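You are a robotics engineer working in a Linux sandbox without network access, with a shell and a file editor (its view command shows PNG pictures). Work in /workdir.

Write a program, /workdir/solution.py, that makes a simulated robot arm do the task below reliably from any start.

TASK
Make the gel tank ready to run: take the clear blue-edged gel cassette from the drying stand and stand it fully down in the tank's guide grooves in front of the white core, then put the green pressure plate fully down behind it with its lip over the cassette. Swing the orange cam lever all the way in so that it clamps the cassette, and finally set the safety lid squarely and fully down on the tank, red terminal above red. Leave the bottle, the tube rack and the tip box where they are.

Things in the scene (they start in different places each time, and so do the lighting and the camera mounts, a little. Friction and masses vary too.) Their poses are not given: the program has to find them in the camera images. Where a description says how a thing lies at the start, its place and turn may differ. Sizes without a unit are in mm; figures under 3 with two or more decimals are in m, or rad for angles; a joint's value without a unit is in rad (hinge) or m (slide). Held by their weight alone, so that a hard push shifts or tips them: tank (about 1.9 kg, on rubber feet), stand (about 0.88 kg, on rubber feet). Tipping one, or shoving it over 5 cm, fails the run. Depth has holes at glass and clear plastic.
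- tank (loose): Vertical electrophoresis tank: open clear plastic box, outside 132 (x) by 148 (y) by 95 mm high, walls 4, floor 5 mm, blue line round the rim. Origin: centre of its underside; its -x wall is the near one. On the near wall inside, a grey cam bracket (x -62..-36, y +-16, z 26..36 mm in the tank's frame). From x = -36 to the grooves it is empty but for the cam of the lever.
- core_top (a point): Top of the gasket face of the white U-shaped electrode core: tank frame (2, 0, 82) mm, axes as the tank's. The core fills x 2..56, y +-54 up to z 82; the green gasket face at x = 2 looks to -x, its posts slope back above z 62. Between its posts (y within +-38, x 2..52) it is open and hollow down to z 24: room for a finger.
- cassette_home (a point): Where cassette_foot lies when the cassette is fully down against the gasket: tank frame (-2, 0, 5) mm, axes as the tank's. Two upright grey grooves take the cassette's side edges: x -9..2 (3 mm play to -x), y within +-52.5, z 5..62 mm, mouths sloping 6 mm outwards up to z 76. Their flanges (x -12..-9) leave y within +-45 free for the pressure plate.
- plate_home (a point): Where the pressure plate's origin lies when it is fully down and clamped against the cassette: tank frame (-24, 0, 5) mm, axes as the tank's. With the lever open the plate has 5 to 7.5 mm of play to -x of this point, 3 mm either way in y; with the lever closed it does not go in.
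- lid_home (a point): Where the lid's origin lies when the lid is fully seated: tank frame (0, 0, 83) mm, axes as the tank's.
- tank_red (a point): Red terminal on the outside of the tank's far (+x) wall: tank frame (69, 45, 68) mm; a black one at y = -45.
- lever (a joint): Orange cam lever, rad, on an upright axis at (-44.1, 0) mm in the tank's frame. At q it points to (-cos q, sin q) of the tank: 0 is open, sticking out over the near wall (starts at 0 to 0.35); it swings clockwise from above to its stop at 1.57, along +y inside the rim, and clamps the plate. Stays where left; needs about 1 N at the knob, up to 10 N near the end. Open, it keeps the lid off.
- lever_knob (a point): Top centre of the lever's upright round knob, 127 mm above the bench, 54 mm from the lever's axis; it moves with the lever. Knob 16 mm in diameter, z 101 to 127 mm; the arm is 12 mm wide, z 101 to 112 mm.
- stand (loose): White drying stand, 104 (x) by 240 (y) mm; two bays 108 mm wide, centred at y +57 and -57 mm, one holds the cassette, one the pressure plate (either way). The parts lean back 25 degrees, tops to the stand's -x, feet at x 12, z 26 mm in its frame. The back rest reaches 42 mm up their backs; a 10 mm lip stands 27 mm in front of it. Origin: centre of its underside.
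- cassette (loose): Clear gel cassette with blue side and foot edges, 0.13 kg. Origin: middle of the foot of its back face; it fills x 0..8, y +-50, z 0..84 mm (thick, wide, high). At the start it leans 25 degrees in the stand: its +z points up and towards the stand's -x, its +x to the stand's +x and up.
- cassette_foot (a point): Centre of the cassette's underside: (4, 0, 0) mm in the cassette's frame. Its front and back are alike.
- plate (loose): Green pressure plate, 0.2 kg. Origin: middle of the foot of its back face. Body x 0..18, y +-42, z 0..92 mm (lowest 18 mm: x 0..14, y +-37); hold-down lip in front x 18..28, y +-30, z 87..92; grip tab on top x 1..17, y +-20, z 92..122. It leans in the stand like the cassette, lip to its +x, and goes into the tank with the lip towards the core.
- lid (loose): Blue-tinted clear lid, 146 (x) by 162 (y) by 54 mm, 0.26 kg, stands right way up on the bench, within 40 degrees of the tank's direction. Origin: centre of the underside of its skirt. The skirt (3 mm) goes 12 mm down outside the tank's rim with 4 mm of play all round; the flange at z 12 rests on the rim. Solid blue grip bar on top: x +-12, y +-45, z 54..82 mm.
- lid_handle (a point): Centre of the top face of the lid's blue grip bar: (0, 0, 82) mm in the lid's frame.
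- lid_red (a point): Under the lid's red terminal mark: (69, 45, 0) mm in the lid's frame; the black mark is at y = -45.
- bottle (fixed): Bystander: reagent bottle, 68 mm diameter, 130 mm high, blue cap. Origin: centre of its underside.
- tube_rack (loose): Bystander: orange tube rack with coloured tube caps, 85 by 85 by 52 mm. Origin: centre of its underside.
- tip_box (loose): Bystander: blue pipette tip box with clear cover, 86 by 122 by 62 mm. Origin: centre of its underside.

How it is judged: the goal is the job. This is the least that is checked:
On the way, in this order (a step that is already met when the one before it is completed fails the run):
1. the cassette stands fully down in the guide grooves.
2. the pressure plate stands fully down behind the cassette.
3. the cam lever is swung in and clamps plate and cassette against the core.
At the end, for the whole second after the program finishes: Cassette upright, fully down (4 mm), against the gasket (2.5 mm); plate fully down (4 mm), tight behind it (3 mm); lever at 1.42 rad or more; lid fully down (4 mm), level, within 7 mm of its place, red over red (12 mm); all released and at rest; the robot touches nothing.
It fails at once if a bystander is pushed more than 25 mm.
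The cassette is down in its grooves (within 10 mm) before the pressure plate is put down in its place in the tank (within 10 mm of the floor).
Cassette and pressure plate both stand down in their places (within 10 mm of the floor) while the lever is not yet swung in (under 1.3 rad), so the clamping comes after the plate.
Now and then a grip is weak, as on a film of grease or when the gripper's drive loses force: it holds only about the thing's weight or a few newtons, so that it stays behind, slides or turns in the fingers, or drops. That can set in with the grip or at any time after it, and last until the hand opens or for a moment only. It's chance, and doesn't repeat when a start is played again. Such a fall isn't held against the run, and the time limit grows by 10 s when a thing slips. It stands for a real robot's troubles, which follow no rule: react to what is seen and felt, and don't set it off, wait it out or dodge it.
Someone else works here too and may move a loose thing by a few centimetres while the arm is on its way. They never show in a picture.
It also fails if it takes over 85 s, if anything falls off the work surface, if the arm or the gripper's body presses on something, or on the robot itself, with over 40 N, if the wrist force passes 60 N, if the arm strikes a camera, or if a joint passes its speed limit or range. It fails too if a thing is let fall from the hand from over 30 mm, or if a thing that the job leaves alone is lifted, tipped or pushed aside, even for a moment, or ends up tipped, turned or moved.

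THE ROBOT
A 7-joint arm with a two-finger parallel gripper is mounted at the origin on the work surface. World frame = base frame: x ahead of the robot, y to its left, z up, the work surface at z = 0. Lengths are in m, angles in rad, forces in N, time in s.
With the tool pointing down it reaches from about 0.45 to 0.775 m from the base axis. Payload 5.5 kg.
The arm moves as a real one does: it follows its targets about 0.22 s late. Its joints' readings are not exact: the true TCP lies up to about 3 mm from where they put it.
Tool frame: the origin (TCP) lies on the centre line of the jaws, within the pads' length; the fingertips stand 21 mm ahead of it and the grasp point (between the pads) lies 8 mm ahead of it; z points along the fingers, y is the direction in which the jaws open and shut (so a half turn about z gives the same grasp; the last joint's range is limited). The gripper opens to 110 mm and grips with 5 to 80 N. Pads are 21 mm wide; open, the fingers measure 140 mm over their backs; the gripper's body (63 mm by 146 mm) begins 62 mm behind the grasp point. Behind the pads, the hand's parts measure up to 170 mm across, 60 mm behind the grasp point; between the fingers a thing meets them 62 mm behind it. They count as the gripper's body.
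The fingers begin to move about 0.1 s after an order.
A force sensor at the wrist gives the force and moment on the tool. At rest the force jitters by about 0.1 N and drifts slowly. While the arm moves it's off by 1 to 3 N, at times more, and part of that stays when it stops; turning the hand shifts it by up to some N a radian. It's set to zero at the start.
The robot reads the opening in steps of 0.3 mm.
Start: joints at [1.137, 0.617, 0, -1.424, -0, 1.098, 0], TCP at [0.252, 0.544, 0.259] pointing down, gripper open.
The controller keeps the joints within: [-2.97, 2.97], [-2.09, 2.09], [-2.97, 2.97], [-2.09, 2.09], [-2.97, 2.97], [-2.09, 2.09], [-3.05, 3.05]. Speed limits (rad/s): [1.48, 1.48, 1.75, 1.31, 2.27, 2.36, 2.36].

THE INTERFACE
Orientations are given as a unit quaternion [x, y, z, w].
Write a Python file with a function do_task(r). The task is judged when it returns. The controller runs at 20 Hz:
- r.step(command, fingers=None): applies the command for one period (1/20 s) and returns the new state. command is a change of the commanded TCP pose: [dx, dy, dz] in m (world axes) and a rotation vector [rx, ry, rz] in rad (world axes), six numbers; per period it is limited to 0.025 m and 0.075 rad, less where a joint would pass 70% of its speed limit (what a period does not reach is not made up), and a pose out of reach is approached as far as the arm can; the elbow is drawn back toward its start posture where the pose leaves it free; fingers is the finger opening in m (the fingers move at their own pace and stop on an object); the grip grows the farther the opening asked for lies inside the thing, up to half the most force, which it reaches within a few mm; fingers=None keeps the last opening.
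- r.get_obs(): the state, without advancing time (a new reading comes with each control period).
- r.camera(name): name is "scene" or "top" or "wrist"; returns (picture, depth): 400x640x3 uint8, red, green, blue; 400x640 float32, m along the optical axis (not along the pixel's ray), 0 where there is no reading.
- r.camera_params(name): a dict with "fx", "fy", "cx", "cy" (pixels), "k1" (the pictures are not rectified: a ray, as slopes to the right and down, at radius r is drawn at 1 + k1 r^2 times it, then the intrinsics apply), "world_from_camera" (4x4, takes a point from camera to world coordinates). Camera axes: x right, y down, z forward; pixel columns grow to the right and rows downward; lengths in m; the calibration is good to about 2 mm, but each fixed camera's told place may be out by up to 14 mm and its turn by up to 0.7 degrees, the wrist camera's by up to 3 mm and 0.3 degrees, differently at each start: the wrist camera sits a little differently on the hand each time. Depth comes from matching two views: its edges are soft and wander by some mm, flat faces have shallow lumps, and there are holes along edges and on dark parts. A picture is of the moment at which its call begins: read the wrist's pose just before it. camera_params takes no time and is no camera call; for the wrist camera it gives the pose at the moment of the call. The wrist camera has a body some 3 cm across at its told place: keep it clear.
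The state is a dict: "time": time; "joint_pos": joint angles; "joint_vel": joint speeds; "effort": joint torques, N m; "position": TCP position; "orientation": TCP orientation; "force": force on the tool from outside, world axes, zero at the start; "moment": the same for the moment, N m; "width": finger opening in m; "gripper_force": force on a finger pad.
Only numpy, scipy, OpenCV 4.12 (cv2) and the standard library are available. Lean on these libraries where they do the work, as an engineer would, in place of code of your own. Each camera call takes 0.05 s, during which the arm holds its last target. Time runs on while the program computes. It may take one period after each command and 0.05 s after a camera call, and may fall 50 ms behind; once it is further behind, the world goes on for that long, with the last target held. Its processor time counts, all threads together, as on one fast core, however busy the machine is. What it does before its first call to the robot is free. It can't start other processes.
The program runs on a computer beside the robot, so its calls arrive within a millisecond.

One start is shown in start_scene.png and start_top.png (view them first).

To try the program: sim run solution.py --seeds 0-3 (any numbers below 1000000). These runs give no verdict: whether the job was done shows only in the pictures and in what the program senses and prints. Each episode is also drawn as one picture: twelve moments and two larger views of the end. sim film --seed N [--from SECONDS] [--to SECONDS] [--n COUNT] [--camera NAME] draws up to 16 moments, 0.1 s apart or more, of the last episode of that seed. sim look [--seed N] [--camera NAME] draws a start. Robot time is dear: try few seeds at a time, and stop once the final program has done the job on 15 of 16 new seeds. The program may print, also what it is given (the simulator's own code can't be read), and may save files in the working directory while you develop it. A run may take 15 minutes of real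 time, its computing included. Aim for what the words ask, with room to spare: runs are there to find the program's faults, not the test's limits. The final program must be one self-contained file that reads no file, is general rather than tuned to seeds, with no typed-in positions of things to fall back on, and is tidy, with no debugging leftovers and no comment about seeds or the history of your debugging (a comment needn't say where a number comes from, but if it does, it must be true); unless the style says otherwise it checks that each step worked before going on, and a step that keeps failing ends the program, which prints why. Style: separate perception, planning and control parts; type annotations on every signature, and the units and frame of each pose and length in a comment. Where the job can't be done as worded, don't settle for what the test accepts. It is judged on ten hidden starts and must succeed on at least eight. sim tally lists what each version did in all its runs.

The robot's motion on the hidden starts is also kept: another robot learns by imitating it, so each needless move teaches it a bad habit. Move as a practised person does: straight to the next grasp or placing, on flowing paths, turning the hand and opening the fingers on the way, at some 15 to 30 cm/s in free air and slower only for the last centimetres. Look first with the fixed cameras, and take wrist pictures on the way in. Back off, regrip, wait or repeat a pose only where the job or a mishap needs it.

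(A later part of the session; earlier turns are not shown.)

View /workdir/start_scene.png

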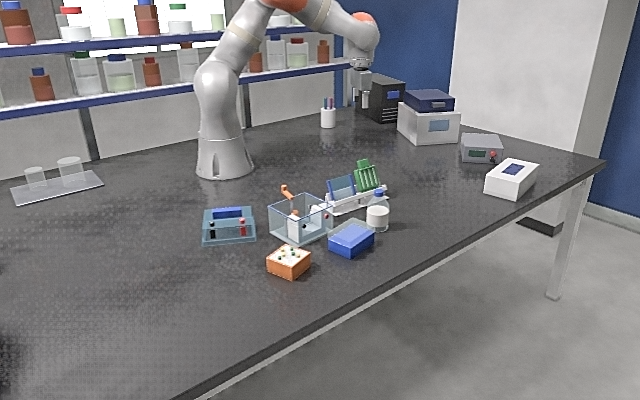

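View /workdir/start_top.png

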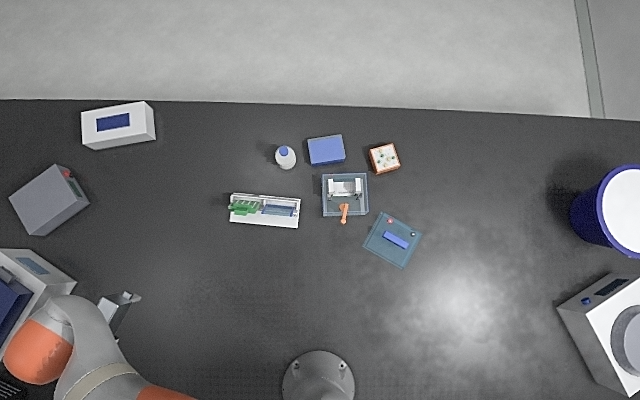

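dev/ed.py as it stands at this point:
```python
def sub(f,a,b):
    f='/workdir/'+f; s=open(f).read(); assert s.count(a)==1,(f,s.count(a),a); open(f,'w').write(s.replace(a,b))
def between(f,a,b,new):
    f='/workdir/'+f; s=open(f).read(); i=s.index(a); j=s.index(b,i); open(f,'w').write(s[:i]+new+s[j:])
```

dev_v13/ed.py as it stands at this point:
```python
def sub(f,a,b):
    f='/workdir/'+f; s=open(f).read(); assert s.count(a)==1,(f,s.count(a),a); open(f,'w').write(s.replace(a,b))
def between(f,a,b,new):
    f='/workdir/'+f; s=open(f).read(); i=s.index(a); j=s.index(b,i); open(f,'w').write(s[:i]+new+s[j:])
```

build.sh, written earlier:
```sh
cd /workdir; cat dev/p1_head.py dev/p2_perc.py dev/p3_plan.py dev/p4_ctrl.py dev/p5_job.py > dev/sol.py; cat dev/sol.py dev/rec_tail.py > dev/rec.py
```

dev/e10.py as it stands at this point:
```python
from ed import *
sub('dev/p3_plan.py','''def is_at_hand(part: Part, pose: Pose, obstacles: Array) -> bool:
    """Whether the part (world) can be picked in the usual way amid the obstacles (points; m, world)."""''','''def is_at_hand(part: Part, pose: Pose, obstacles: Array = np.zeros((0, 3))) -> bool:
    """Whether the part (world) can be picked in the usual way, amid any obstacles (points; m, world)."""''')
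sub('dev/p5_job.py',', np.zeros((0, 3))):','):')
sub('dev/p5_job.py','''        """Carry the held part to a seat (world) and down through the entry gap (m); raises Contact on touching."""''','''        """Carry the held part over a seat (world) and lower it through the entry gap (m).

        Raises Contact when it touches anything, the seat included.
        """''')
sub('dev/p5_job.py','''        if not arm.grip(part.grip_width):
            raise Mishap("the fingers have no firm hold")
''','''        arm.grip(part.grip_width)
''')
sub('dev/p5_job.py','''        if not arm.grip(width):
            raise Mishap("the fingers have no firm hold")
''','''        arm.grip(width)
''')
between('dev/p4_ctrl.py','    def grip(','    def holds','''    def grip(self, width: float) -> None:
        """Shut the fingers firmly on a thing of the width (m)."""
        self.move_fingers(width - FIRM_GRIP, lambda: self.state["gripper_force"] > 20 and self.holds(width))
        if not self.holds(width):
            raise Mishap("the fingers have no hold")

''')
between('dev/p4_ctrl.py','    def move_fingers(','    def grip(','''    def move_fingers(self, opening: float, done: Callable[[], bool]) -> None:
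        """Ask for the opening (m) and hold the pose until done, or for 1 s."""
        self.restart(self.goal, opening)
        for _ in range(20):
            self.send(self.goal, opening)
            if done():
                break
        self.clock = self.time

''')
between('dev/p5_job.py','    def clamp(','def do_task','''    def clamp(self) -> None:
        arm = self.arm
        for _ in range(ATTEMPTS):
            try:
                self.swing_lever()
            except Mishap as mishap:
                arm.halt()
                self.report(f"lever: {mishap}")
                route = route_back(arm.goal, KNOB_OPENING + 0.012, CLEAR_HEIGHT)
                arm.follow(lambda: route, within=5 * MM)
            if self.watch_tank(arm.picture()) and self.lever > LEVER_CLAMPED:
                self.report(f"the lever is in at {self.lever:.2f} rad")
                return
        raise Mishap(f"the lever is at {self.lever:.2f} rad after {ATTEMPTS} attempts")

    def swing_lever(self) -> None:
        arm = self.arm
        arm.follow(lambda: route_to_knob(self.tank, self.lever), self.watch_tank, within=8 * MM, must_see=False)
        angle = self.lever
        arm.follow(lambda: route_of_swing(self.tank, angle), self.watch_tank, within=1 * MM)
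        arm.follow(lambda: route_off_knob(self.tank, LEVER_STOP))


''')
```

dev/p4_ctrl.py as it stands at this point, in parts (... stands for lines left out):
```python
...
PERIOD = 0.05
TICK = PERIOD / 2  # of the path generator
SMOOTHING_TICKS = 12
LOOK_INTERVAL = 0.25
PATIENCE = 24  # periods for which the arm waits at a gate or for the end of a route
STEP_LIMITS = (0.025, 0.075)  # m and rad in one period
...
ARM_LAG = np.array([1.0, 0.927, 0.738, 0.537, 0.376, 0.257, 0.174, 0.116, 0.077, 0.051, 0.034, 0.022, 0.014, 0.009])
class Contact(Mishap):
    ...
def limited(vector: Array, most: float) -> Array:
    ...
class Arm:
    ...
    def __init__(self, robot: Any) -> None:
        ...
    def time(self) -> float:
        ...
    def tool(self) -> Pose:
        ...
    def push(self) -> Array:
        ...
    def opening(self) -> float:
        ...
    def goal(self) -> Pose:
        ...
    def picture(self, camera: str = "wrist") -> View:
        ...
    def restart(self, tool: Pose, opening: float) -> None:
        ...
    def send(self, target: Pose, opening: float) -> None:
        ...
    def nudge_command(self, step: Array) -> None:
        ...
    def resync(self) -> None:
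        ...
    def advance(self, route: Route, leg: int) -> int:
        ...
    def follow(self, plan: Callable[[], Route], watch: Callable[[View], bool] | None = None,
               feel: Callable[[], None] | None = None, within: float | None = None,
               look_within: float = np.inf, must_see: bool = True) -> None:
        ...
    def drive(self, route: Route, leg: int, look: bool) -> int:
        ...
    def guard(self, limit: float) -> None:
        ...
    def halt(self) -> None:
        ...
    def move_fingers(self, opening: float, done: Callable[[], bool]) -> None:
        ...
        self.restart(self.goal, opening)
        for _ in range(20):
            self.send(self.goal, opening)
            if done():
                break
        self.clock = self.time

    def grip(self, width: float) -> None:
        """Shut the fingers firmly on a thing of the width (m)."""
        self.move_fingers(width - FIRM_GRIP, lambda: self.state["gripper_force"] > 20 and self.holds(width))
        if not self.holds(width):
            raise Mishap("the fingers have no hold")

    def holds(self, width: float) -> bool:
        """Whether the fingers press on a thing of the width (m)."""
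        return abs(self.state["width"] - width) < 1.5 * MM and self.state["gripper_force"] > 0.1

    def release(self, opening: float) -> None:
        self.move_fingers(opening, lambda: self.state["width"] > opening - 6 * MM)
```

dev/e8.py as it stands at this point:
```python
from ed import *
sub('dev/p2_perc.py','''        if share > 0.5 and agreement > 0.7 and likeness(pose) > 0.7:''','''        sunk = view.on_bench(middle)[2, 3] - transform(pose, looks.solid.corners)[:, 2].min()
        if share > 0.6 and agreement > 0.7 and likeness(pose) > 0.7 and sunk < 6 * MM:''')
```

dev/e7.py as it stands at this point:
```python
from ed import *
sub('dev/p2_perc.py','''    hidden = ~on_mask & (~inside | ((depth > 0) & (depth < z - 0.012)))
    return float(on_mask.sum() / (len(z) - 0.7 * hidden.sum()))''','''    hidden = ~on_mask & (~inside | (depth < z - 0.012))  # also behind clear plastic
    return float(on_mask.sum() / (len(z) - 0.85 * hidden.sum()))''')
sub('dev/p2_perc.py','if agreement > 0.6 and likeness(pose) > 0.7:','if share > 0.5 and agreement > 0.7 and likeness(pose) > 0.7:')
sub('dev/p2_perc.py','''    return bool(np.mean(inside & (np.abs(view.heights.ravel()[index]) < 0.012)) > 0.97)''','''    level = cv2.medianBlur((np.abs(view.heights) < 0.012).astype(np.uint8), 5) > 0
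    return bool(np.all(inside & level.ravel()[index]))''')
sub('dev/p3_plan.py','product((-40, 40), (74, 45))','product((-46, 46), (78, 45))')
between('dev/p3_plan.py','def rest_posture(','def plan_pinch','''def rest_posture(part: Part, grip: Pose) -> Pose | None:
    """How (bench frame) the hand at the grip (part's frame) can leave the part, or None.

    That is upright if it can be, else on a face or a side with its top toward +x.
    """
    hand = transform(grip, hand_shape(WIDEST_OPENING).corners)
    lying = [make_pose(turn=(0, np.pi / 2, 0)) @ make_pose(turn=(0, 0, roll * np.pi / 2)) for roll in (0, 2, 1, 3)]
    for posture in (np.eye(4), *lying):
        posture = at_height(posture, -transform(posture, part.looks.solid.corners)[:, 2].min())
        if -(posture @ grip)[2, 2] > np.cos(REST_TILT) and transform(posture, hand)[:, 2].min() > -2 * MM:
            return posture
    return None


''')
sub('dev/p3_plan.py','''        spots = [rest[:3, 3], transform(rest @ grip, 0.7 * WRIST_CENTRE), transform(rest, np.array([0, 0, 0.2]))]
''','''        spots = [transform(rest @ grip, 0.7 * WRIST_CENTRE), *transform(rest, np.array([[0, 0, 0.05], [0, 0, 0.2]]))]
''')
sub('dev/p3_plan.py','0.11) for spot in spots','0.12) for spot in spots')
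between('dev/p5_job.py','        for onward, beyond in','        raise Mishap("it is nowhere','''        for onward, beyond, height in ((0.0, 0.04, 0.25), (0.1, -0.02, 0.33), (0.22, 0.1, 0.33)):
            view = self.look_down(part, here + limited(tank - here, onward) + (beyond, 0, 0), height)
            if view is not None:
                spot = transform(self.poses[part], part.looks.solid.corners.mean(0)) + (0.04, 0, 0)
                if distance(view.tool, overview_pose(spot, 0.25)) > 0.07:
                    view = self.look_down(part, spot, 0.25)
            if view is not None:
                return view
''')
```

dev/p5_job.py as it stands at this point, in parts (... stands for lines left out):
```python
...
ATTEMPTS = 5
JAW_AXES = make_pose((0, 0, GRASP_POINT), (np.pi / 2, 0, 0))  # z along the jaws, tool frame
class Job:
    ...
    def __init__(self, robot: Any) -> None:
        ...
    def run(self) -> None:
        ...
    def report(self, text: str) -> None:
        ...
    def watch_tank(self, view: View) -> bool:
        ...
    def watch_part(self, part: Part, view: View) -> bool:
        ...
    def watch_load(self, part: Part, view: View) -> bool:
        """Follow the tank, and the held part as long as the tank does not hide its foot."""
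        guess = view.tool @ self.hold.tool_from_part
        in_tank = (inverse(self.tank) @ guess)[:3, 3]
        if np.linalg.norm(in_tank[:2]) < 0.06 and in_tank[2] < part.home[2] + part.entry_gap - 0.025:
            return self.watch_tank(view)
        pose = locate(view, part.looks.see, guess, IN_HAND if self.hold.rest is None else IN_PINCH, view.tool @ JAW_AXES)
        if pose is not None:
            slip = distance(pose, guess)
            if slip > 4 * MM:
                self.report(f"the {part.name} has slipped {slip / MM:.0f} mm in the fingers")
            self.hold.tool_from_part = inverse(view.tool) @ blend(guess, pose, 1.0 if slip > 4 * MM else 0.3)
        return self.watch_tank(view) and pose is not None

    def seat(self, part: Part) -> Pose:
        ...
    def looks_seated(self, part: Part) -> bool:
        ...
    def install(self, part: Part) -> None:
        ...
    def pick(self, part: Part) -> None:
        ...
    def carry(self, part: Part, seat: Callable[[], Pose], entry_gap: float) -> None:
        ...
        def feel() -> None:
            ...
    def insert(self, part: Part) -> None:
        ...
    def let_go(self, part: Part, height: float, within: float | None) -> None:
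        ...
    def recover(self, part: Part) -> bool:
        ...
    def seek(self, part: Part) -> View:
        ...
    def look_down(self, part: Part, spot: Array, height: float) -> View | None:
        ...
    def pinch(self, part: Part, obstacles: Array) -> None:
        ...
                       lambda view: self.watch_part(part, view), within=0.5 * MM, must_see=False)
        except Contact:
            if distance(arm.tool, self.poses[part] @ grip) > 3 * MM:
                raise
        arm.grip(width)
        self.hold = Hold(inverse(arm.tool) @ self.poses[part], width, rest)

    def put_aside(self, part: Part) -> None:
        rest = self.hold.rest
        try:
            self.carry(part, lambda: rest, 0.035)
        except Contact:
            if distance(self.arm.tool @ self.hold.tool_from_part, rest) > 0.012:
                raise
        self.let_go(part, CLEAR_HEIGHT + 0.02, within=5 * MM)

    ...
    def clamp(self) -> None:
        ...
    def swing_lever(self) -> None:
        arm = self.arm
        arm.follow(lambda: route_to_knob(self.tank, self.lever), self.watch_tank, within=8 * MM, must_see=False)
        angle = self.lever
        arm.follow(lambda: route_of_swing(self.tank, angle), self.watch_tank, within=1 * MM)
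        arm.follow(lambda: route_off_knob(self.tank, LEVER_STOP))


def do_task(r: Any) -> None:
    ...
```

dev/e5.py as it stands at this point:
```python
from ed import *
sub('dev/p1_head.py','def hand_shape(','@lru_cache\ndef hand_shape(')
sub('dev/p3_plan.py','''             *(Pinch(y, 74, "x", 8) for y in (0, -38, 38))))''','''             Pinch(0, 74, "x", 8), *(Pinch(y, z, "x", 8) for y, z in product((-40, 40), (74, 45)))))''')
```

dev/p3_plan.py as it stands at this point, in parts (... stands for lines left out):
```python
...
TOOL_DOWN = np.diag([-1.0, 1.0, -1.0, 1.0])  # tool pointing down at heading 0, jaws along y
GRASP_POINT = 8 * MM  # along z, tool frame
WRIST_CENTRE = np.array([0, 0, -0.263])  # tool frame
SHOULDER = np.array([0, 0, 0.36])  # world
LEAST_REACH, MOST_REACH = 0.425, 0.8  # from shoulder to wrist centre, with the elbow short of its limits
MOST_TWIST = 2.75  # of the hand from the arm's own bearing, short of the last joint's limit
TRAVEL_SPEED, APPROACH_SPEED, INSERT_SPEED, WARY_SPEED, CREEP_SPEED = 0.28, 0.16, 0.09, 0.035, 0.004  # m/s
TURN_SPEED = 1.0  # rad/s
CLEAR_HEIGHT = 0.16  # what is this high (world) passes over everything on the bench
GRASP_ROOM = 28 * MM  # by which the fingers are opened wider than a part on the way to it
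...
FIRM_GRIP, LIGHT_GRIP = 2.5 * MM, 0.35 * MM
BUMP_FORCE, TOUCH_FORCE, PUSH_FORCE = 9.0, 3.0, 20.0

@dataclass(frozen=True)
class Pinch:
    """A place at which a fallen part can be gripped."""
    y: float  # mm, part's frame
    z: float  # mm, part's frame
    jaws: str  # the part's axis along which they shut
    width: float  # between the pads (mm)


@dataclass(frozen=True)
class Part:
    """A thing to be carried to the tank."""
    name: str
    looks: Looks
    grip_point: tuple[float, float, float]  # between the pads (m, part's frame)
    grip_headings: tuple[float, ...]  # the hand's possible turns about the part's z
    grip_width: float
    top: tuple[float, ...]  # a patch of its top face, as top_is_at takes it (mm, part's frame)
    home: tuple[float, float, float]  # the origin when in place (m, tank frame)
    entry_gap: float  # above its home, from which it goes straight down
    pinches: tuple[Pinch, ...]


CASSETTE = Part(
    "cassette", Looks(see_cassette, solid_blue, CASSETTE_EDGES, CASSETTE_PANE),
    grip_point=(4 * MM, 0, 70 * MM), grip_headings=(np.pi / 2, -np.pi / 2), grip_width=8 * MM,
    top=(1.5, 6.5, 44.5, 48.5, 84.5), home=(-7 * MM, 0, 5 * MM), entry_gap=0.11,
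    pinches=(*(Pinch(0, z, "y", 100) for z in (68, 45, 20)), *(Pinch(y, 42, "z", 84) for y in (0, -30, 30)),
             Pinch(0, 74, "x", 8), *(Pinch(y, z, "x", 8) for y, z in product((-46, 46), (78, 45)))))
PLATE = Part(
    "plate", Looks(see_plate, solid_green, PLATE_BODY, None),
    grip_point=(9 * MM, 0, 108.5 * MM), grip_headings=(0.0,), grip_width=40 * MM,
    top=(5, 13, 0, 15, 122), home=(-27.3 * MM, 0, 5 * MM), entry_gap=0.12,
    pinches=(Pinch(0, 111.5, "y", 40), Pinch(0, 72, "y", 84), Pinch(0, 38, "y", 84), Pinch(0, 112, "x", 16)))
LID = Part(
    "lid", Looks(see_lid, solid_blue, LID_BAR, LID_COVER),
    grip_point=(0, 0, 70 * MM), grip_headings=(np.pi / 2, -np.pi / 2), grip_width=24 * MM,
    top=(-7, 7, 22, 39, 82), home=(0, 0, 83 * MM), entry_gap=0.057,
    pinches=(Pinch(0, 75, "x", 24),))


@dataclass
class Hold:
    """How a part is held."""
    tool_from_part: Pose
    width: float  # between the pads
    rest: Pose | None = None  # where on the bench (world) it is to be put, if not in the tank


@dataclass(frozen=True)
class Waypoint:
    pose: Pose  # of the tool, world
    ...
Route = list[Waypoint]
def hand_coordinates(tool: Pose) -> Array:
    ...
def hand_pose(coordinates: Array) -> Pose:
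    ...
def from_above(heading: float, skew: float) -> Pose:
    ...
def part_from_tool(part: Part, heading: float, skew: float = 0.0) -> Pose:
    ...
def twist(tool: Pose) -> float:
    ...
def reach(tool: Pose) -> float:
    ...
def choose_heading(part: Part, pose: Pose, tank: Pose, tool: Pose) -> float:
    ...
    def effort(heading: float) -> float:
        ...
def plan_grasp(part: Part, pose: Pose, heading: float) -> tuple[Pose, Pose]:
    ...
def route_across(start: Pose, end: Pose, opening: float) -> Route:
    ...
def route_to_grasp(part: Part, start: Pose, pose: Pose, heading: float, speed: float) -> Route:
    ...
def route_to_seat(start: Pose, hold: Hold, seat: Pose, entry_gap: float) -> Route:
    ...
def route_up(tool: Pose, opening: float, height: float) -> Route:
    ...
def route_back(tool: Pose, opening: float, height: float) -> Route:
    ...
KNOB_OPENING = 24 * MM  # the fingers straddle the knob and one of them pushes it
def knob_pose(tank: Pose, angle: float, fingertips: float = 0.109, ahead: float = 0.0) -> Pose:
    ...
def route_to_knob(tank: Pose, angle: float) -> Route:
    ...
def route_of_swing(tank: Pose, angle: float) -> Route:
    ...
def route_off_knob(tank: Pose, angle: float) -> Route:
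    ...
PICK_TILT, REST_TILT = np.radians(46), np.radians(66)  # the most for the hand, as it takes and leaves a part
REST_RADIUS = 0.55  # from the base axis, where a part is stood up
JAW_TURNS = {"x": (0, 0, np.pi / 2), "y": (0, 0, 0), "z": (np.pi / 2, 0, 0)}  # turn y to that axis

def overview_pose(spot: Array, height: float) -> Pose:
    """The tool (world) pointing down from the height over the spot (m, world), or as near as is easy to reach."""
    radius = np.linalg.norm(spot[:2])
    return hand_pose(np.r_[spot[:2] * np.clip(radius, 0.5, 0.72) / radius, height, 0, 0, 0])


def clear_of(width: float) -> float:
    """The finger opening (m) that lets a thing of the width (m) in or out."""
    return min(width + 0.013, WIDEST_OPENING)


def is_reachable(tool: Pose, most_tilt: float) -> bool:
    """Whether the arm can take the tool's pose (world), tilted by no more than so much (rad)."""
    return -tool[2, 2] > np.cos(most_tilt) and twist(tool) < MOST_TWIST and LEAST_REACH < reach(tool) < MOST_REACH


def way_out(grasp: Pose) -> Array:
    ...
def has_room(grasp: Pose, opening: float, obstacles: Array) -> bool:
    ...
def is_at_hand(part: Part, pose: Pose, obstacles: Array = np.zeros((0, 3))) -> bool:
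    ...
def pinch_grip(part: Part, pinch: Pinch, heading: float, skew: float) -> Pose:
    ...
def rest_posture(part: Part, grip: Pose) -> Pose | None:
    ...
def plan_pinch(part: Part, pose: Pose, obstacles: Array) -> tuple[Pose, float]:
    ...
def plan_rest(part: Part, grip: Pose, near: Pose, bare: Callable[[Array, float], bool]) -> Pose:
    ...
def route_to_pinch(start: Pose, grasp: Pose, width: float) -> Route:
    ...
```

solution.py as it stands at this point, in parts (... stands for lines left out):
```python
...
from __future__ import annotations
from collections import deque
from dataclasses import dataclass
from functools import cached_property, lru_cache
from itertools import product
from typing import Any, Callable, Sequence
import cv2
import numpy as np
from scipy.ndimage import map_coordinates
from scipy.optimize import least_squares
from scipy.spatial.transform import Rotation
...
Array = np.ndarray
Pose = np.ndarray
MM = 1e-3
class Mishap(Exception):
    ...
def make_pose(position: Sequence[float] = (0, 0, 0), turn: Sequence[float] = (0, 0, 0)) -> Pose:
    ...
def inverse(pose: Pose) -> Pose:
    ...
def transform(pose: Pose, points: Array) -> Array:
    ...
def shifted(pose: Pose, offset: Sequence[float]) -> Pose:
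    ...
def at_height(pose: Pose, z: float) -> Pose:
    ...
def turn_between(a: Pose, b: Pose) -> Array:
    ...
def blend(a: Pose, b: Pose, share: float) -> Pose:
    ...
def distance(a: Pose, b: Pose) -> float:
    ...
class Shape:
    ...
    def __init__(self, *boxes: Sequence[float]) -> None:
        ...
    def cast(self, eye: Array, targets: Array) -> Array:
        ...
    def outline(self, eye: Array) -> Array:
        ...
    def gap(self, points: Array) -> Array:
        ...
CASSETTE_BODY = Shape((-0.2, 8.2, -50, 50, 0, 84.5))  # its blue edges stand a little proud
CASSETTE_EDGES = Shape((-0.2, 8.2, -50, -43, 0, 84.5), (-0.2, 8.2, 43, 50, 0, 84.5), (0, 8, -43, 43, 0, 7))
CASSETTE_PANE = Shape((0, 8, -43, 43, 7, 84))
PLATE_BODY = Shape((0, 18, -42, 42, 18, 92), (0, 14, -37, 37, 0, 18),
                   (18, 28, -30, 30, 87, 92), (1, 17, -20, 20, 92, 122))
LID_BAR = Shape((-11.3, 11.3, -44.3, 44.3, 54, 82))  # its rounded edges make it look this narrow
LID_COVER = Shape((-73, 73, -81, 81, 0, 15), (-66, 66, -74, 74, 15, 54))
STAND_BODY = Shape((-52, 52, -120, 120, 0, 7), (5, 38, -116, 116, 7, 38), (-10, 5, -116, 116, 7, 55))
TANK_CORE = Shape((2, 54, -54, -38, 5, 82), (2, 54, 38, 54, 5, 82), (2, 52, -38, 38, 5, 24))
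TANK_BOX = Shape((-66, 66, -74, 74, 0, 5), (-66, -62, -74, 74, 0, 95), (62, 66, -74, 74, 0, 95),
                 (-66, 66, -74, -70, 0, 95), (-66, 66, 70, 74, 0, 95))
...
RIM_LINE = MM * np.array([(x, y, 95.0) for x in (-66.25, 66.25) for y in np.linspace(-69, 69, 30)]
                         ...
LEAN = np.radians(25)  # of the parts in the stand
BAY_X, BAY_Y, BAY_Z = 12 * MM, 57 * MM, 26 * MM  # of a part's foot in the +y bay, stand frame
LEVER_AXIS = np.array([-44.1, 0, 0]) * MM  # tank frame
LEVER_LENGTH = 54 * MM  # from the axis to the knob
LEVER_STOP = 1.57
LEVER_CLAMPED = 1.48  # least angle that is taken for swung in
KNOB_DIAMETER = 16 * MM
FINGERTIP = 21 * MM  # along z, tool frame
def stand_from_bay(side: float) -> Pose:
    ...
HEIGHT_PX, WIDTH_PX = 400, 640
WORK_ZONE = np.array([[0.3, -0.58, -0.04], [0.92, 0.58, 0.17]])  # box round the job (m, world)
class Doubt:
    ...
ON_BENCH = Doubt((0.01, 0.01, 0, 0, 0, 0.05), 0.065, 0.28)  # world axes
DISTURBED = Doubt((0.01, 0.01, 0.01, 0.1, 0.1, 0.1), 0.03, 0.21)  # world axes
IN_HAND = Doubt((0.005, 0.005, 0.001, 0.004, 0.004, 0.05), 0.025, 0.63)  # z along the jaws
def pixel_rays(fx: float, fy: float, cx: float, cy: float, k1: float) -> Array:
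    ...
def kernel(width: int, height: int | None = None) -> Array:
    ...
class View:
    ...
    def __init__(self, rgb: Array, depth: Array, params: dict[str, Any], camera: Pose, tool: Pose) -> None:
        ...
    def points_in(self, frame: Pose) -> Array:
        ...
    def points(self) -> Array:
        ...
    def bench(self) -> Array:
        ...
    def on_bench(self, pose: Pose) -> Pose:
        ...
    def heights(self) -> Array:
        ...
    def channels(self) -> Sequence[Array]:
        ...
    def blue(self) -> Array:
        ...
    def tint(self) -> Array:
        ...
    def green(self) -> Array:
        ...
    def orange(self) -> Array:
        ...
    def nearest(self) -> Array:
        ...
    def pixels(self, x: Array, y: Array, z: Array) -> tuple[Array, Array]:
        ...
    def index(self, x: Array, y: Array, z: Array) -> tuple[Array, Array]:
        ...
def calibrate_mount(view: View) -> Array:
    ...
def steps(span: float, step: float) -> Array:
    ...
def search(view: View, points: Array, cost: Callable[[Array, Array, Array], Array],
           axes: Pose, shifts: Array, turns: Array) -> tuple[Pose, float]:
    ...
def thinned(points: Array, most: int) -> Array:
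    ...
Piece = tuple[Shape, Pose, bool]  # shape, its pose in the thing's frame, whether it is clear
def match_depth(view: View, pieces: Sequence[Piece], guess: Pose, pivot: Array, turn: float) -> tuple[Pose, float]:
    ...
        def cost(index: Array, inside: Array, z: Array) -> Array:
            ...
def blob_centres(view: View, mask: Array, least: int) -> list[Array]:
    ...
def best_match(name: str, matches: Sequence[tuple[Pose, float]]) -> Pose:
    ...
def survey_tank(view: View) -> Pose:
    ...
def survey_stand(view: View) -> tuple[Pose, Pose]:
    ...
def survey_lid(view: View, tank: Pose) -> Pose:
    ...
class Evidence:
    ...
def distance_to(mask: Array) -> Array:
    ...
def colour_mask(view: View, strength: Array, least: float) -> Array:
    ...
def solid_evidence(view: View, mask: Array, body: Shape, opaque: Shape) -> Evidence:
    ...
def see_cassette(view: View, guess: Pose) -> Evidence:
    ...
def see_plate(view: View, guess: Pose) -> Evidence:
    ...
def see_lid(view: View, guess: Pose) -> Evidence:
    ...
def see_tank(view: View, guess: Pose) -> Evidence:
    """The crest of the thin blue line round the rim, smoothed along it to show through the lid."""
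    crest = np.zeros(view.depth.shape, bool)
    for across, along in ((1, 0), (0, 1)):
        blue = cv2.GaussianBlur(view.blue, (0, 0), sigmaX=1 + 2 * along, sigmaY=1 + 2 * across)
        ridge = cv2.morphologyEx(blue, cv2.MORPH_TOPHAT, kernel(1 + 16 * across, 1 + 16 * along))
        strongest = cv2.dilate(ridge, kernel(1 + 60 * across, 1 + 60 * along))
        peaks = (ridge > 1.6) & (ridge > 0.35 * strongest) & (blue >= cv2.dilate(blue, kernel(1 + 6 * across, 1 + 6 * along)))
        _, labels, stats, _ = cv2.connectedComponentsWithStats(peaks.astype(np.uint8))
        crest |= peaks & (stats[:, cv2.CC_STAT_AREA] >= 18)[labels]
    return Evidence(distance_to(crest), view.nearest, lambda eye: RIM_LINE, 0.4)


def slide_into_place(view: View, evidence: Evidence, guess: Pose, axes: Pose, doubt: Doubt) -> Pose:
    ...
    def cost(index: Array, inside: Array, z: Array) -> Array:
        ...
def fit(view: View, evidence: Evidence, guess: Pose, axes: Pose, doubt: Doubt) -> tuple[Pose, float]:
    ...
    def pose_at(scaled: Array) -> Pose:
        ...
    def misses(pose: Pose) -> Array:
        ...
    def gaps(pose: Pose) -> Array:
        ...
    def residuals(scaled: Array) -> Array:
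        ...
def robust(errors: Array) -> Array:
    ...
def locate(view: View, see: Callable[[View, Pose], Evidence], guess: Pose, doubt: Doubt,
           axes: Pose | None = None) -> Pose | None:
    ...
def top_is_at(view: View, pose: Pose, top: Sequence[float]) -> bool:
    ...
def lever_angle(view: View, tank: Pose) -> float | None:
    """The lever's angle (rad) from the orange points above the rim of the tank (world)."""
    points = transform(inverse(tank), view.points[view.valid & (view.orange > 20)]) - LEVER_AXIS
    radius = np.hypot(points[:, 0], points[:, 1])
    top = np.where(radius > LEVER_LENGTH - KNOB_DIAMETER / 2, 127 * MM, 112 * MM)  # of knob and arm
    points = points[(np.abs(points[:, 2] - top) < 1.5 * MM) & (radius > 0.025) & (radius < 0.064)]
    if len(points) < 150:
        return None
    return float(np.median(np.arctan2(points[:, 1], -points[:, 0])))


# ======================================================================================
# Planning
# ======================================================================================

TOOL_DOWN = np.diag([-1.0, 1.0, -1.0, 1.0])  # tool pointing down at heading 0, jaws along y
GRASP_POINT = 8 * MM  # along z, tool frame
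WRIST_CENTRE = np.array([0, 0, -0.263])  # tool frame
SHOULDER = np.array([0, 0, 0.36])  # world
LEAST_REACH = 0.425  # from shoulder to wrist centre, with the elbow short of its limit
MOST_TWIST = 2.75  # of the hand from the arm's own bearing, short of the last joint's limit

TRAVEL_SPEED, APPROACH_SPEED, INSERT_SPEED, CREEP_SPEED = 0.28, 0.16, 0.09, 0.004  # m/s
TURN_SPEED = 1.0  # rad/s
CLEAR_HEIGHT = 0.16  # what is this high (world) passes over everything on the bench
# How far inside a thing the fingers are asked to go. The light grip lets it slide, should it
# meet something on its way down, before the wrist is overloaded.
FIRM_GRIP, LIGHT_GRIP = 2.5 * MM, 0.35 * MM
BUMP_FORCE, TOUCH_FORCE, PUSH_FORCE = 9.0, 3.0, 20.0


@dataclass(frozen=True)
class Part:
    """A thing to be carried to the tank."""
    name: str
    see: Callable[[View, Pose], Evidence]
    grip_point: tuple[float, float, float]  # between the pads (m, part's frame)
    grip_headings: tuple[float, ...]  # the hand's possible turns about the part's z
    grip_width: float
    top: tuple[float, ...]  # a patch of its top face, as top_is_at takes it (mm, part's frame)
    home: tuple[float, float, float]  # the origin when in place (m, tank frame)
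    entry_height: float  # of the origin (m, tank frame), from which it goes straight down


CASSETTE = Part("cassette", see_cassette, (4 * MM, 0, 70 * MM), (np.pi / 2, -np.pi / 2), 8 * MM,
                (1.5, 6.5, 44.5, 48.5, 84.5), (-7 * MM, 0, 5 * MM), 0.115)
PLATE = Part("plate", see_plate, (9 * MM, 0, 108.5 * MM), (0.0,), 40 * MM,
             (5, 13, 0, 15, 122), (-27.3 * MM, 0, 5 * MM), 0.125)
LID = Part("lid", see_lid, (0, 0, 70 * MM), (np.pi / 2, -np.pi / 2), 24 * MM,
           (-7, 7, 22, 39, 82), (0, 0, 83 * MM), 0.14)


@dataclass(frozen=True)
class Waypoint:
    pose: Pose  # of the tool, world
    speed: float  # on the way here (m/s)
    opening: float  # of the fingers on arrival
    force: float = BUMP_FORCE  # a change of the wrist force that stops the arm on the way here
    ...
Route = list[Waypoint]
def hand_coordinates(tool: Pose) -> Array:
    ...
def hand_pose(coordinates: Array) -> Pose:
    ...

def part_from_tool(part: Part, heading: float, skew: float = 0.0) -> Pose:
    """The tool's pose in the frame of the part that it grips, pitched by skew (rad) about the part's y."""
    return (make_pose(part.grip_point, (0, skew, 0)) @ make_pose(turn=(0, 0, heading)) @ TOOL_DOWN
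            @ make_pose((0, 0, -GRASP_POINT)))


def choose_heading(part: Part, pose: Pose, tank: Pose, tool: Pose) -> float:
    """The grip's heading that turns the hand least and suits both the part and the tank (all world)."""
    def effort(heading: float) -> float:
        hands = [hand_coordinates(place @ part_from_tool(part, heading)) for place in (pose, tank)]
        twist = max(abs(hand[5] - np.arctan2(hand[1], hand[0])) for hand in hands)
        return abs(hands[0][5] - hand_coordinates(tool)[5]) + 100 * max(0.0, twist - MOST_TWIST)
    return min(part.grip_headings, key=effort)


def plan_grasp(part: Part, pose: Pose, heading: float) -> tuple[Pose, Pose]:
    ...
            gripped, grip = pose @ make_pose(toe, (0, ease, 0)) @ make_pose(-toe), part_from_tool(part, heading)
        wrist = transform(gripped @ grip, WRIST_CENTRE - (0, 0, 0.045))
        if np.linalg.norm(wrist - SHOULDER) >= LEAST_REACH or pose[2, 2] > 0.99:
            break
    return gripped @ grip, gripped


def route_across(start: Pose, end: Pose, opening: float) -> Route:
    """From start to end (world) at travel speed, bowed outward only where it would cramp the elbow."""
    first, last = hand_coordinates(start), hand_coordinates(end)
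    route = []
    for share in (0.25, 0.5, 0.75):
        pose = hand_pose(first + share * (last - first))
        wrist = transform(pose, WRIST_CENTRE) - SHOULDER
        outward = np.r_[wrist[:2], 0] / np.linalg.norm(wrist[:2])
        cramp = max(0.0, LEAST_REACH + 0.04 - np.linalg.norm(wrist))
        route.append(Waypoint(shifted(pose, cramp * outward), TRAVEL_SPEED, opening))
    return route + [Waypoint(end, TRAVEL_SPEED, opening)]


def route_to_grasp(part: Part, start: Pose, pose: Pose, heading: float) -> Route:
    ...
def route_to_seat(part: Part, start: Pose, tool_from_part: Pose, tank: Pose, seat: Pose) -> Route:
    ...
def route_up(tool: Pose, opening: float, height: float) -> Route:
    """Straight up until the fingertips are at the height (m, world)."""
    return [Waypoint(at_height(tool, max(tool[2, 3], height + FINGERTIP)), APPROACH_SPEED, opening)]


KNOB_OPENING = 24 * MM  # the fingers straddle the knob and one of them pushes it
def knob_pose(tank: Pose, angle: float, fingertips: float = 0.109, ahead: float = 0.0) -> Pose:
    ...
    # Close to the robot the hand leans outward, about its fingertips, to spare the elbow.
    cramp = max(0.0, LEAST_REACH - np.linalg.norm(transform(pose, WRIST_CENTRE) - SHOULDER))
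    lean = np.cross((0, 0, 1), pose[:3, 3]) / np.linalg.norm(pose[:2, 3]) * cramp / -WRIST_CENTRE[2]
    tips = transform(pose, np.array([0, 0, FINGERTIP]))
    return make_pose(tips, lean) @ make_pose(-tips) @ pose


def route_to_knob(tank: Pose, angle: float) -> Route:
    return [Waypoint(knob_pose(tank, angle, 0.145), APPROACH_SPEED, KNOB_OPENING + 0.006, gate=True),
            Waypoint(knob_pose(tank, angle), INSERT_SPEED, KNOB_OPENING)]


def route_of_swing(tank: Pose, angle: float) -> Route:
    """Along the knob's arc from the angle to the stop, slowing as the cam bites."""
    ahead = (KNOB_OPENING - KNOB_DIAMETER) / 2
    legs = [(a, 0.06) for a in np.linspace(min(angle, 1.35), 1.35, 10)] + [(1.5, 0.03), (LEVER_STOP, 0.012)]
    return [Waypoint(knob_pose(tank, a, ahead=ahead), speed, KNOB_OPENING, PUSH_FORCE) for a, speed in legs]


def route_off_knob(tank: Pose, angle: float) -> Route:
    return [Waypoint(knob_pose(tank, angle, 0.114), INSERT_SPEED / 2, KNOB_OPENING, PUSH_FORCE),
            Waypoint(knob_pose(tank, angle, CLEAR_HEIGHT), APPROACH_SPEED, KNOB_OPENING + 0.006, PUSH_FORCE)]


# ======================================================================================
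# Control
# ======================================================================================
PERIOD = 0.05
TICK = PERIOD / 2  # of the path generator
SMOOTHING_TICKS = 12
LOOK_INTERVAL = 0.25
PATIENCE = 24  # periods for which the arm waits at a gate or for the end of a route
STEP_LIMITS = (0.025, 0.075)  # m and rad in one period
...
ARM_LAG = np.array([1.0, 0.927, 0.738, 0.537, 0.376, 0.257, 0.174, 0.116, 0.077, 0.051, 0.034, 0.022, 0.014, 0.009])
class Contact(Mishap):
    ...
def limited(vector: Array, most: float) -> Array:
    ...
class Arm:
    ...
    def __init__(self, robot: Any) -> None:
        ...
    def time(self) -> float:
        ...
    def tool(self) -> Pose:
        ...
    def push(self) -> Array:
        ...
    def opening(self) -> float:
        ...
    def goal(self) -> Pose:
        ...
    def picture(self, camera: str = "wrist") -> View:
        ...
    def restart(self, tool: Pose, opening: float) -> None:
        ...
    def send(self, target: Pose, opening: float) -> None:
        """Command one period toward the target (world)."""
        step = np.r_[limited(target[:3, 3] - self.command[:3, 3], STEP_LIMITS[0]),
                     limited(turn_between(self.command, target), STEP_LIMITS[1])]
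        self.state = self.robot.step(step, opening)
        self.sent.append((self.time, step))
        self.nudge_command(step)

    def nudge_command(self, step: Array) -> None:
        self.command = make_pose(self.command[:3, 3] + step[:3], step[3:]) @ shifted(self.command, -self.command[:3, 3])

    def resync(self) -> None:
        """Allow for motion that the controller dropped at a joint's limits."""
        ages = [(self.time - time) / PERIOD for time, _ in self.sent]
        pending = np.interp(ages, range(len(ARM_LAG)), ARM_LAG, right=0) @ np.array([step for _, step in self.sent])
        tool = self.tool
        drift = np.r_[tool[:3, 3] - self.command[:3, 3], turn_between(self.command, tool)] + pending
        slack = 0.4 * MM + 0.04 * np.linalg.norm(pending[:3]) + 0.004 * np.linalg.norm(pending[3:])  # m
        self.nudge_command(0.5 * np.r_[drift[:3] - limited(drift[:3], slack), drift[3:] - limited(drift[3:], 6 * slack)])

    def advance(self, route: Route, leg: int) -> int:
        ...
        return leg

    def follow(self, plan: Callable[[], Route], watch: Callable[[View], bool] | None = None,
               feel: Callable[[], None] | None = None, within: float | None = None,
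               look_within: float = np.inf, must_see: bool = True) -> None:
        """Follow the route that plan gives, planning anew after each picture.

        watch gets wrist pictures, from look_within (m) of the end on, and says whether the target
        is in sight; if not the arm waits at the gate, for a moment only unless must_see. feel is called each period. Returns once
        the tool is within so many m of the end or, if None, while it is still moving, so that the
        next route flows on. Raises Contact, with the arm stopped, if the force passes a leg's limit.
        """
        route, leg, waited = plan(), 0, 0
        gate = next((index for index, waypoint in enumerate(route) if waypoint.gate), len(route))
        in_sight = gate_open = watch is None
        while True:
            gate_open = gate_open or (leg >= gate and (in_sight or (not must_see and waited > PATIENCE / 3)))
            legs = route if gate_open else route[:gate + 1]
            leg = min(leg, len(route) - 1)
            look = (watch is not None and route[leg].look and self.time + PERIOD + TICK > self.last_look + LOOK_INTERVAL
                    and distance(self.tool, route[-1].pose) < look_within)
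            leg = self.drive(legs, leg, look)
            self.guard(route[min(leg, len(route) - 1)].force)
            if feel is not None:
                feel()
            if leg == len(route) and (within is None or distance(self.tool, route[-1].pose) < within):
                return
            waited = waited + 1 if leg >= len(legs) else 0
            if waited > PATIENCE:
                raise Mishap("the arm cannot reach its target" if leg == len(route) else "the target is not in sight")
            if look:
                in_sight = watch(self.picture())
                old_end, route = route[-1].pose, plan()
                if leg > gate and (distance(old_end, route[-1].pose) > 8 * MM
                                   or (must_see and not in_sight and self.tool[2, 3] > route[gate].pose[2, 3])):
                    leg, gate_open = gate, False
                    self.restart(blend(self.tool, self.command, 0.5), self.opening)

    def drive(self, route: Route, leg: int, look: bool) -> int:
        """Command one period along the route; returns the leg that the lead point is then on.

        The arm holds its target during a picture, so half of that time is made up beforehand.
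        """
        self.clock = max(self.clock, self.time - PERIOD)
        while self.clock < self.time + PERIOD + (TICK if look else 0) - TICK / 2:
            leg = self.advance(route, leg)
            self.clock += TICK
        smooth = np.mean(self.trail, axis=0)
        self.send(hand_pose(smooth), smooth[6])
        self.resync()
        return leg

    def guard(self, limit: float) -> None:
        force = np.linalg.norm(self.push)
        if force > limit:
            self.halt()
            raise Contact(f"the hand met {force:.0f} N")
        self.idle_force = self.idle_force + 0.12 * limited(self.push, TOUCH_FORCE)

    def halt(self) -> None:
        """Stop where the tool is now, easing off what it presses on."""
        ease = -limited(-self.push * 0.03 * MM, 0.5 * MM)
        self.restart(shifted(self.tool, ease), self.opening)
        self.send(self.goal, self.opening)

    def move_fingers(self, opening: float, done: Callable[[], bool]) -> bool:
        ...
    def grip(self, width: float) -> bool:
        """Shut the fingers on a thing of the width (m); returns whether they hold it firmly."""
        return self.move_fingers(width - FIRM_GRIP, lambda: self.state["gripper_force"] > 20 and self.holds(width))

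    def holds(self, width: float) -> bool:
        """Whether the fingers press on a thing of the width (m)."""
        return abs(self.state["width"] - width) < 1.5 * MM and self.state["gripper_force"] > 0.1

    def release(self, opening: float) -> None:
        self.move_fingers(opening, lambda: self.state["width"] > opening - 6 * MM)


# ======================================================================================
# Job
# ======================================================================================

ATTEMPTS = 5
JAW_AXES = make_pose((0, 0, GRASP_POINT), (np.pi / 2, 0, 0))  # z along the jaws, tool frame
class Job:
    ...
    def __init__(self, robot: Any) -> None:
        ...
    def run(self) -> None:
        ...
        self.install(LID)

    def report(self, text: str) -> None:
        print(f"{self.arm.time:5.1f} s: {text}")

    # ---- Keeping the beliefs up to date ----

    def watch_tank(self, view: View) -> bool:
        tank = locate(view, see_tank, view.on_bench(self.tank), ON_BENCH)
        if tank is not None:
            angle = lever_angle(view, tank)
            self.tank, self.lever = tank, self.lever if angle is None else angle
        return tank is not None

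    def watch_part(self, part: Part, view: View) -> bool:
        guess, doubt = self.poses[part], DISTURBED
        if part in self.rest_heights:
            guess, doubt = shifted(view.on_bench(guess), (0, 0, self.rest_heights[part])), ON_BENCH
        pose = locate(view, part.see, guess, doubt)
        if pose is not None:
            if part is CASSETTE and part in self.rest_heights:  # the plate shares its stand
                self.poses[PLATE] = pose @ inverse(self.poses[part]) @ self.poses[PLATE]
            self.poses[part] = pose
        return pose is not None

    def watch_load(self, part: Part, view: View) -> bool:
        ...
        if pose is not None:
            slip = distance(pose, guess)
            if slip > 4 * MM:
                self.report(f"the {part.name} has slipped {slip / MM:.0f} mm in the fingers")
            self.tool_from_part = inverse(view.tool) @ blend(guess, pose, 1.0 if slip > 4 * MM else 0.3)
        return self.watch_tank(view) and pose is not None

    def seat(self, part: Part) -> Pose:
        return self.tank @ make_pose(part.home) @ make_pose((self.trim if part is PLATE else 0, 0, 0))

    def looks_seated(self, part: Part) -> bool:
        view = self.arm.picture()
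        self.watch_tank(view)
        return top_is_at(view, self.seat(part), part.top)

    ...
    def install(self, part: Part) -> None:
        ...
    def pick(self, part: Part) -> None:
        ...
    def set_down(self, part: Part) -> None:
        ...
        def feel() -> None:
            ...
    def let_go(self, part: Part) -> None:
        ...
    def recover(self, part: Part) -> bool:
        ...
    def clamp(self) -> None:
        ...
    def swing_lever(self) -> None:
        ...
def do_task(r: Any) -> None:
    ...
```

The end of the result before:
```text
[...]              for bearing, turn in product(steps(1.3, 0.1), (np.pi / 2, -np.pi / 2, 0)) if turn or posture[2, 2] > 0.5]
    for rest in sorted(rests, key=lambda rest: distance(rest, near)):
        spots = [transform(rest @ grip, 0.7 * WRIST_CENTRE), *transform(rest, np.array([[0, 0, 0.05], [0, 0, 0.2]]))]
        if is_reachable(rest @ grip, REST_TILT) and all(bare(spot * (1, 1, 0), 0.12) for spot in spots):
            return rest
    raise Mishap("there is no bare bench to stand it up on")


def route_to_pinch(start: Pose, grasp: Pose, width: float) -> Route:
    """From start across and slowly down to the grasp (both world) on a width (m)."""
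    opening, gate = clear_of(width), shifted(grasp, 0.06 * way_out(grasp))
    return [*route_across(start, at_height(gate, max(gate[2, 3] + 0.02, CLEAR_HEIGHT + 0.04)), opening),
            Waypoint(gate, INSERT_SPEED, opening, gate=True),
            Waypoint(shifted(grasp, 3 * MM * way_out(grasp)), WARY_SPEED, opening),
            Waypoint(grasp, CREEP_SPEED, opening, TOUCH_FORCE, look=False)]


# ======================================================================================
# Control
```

```bash
cd /workdir/dev; cat > e11.py <<'E'
from ed import *
import re
between('dev/p4_ctrl.py','    def grip(','    def holds','''    def grip(self, width: float) -> None:
        """Shut the fingers firmly on a thing of the width (m), taking it anew if the grip feels weak."""
        def firm() -> bool:
            return self.holds(width) and self.state["gripper_force"] > 20

        self.move_fingers(width - FIRM_GRIP, firm)
        if self.holds(width) and not firm():
            self.release(clear_of(width))
            self.move_fingers(width - FIRM_GRIP, firm)
        if not firm():
            raise Mishap("the fingers have no firm hold")

''')
sub('dev/p4_ctrl.py','''    def release(self, opening: float) -> None:
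''','''    def release(self, opening: float) -> None:
        """Open the fingers toward the opening (m), returning as soon as they are clear."""
''')
sub('dev/p2_perc.py','''        peaks = (ridge > 1.6) & (ridge > 0.35 * strongest) & (blue >= cv2.dilate(blue, kernel(1 + 6 * across, 1 + 6 * along)))
''','''        bluest = blue >= cv2.dilate(blue, kernel(1 + 6 * across, 1 + 6 * along))
        peaks = bluest & (ridge > 1.6) & (ridge > 0.35 * strongest)
''')
sub('dev/p4_ctrl.py','''        self.nudge_command(0.5 * np.r_[drift[:3] - limited(drift[:3], slack), drift[3:] - limited(drift[3:], 6 * slack)])''','''        self.nudge_command(0.5 * (drift - np.r_[limited(drift[:3], slack), limited(drift[3:], 6 * slack)]))''')
sub('dev/p4_ctrl.py','''    def nudge_command(self, step: Array) -> None:
''','''    def nudge_command(self, step: Array) -> None:
        """Move the known target by a step (m and rad, world axes)."""
''')
between('dev/p4_ctrl.py','        watch gets wrist pictures','        """\n        route, leg','''        watch gets wrist pictures, from look_within (m) of the end on, and says whether the target
        is in sight; if not, the arm waits at the gate, for a moment only unless must_see. feel is
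        called each period. Returns once the tool is within so many m of the end or, if None, while
        it is still moving, so that the next route flows on. Raises Contact, with the arm stopped,
        if the force passes a leg's limit.
''')
sub('dev/p4_ctrl.py','ease = -limited(-self.push * 0.03 * MM, 0.5 * MM)','ease = limited(self.push * 0.03 * MM, 0.5 * MM)  # m, world')
sub('dev/p4_ctrl.py','''    def guard(self, limit: float) -> None:
''','''    def guard(self, limit: float) -> None:
        """Stop if the wrist force has changed by more than the limit (N); else follow its slow drift."""
''')
sub('dev/p5_job.py','''        pose = locate(view, part.looks.see, guess, IN_HAND if self.hold.rest is None else IN_PINCH, view.tool @ JAW_AXES)''','''        doubt = IN_HAND if self.hold.rest is None else IN_PINCH
        pose = locate(view, part.looks.see, guess, doubt, view.tool @ JAW_AXES)''')
sub('dev/p5_job.py','''    def seat(self, part: Part) -> Pose:
''','''    def seat(self, part: Part) -> Pose:
        """The part's pose (world) when it is fully down in its place."""
''')
sub('dev/p5_job.py','''    def put_aside(self, part: Part) -> None:
''','''    def put_aside(self, part: Part) -> None:
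        """Leave the pinched part at its place of rest on the bench."""
''')
sub('dev/p5_job.py','''    def watch_tank(self, view: View) -> bool:
''','''    def watch_tank(self, view: View) -> bool:
        """Follow the tank and its lever; returns whether the tank is in sight."""
''')
sub('dev/p5_job.py','''    def watch_part(self, part: Part, view: View) -> bool:
''','''    def watch_part(self, part: Part, view: View) -> bool:
        """Follow a part that is not held; returns whether it is in sight."""
''')
sub('dev/p3_plan.py','''def route_to_knob(tank: Pose, angle: float) -> Route:
''','''def route_to_knob(tank: Pose, angle: float) -> Route:
    """Over the knob of the tank (world) at the lever's angle (rad), and down round it."""
''')
sub('dev/p3_plan.py','''"""Along the knob's arc from the angle to the stop, slowing as the cam bites."""''','''"""Along the knob's arc on the tank (world) from the angle (rad) to the stop, slowing as the cam bites."""''')
sub('dev/p3_plan.py','''def route_off_knob(tank: Pose, angle: float) -> Route:
    return [Waypoint(knob_pose(tank, angle, 0.114), INSERT_SPEED / 2, KNOB_OPENING, PUSH_FORCE),
            Waypoint(knob_pose(tank, angle, CLEAR_HEIGHT), APPROACH''','''def route_off_knob(tank: Pose) -> Route:
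    """Off the knob of the tank (world), with the lever at its stop, and up."""
    return [Waypoint(knob_pose(tank, LEVER_STOP, 0.114), INSERT_SPEED / 2, KNOB_OPENING, PUSH_FORCE),
            Waypoint(knob_pose(tank, LEVER_STOP, CLEAR_HEIGHT), APPROACH''')
sub('dev/p5_job.py','route_off_knob(self.tank, LEVER_STOP)','route_off_knob(self.tank)')
sub('dev/p3_plan.py','"""Straight up until the fingertips are at the height (m, world)."""','"""Straight up from the tool (world), with an opening (m), until the fingertips are at the height (m, world)."""')
sub('dev/p3_plan.py','''    grip_width: float
''','''    grip_width: float  # between the pads (m)
''')
sub('dev/p3_plan.py','entry_gap: float  # above its home, from which it goes straight down','entry_gap: float  # height (m) above its home from which it goes straight down')
sub('dev/p3_plan.py','    width: float  # between the pads\n','    width: float  # between the pads (m)\n')
sub('dev/p3_plan.py','# of the fingers on arrival','# of the fingers on arrival (m)')
sub('dev/p3_plan.py','# a change of the wrist force that','# a change of the wrist force (N) that')
sub('dev/p3_plan.py','= 9.0, 3.0, 20.0','= 9.0, 3.0, 20.0  # N')
# clear_of is used by all parts of the plan
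between('dev/p3_plan.py','def clear_of(','def is_reachable','')
sub('dev/p3_plan.py','def choose_heading(','''def clear_of(width: float) -> float:
    """The finger opening (m) that lets a thing of the width (m) in or out."""
    return min(width + 0.013, WIDEST_OPENING)


def choose_heading(''')
sub('dev/p3_plan.py','def route_across(','# ---- Routes for cassette, plate and lid ----\n\ndef route_across(')
for f in ('p1_head','p2_perc','p3_plan','p4_ctrl','p5_job'):
    p='/workdir/dev/%s.py'%f; s=re.sub(r'\n{4,}','\n\n\n',open(p).read()).rstrip('\n')+('\n\n\n' if f!='p5_job' else '\n'); open(p,'w').write(s)
E
python3 e11.py; sh build.sh; awk 'length>120{print FILENAME": "FNR": "length}' sol.py; cd ..; cp dev/sol.py solution.py; python3 - <<'E'
import ast,re
s=open('solution.py').read(); t=ast.parse(s)
for n in ast.walk(t):
    if isinstance(n,ast.FunctionDef):
        if n.returns is None or any(a.annotation is None and a.arg!='self' for a in n.args.args): print('unannotated',n.name)
names=set(re.findall(r'^\s*(?:def|class) (\w+)',s,re.M))|set(re.findall(r'\b([A-Z][A-Z_]{2,})\b',s))
print([n for n in names if len(re.findall(r'\b'+n+r'\b',s))<2], len(s.splitlines()))
E
sim run solution.py --seeds 100-103
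```

```text
['MORPH_TOPHAT', 'do_task'] 1546
seed 100: ran (34.98 s, 0.23 s of it while the program computed)
  peaks (forces smoothed over 0.04 s; joint_speed as a share of its limit): {'wrist_N': 8.65, 'joint_speed': 0.57}
  printed:
      8.4 s: the cassette is in place
     17.2 s: the plate is in place
     21.0 s: the lever is in at 1.55 rad
     24.6 s: the lid has slipped 34 mm in the fingers
     24.7 s: lid: it has left the fingers
     33.7 s: the lid is in place
seed 101: ran (30.57 s, 0.32 s of it while the program computed)
  peaks (forces smoothed over 0.04 s; joint_speed as a share of its limit): {'wrist_N': 8.82, 'joint_speed': 0.57}
  printed:
      9.8 s: the cassette is in place
     13.8 s: the plate has slipped 13 mm in the fingers
     18.3 s: the plate is in place
     22.3 s: the lever is in at 1.56 rad
     29.3 s: the lid is in place
seed 102: ran (37.88 s, 0.07 s of it while the program computed)
  peaks (forces smoothed over 0.04 s; joint_speed as a share of its limit): {'wrist_N': 25.29, 'joint_speed': 0.58}; upsets: ['tank was moved 26 mm at 2.1 s']
  printed:
     10.5 s: the cassette is in place
     18.1 s: the plate is in place
     21.9 s: the lever is in at 1.57 rad
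     25.3 s: the lid has slipped 27 mm in the fingers
     25.4 s: lid: it has left the fingers
     36.6 s: the lid is in place
seed 103: ran (29.95 s, 0.45 s of it while the program computed)
  peaks (forces smoothed over 0.04 s; joint_speed as a share of its limit): {'wrist_N': 11.49, 'joint_speed': 0.58}; upsets: ['tank was moved 18 mm at 2.7 s']
  printed:
      8.8 s: the cassette is in place
     17.2 s: the plate is in place
     21.1 s: the lever is in at 1.57 rad
     28.6 s: the lid is in place
seed 100 drawn, picture: /workdir/pics/film_57_100.png
seed 101 drawn, picture: /workdir/pics/film_57_101.png
seed 102 drawn, picture: /workdir/pics/film_57_102.png
seed 103 drawn, picture: /workdir/pics/film_57_103.png
4 run
```

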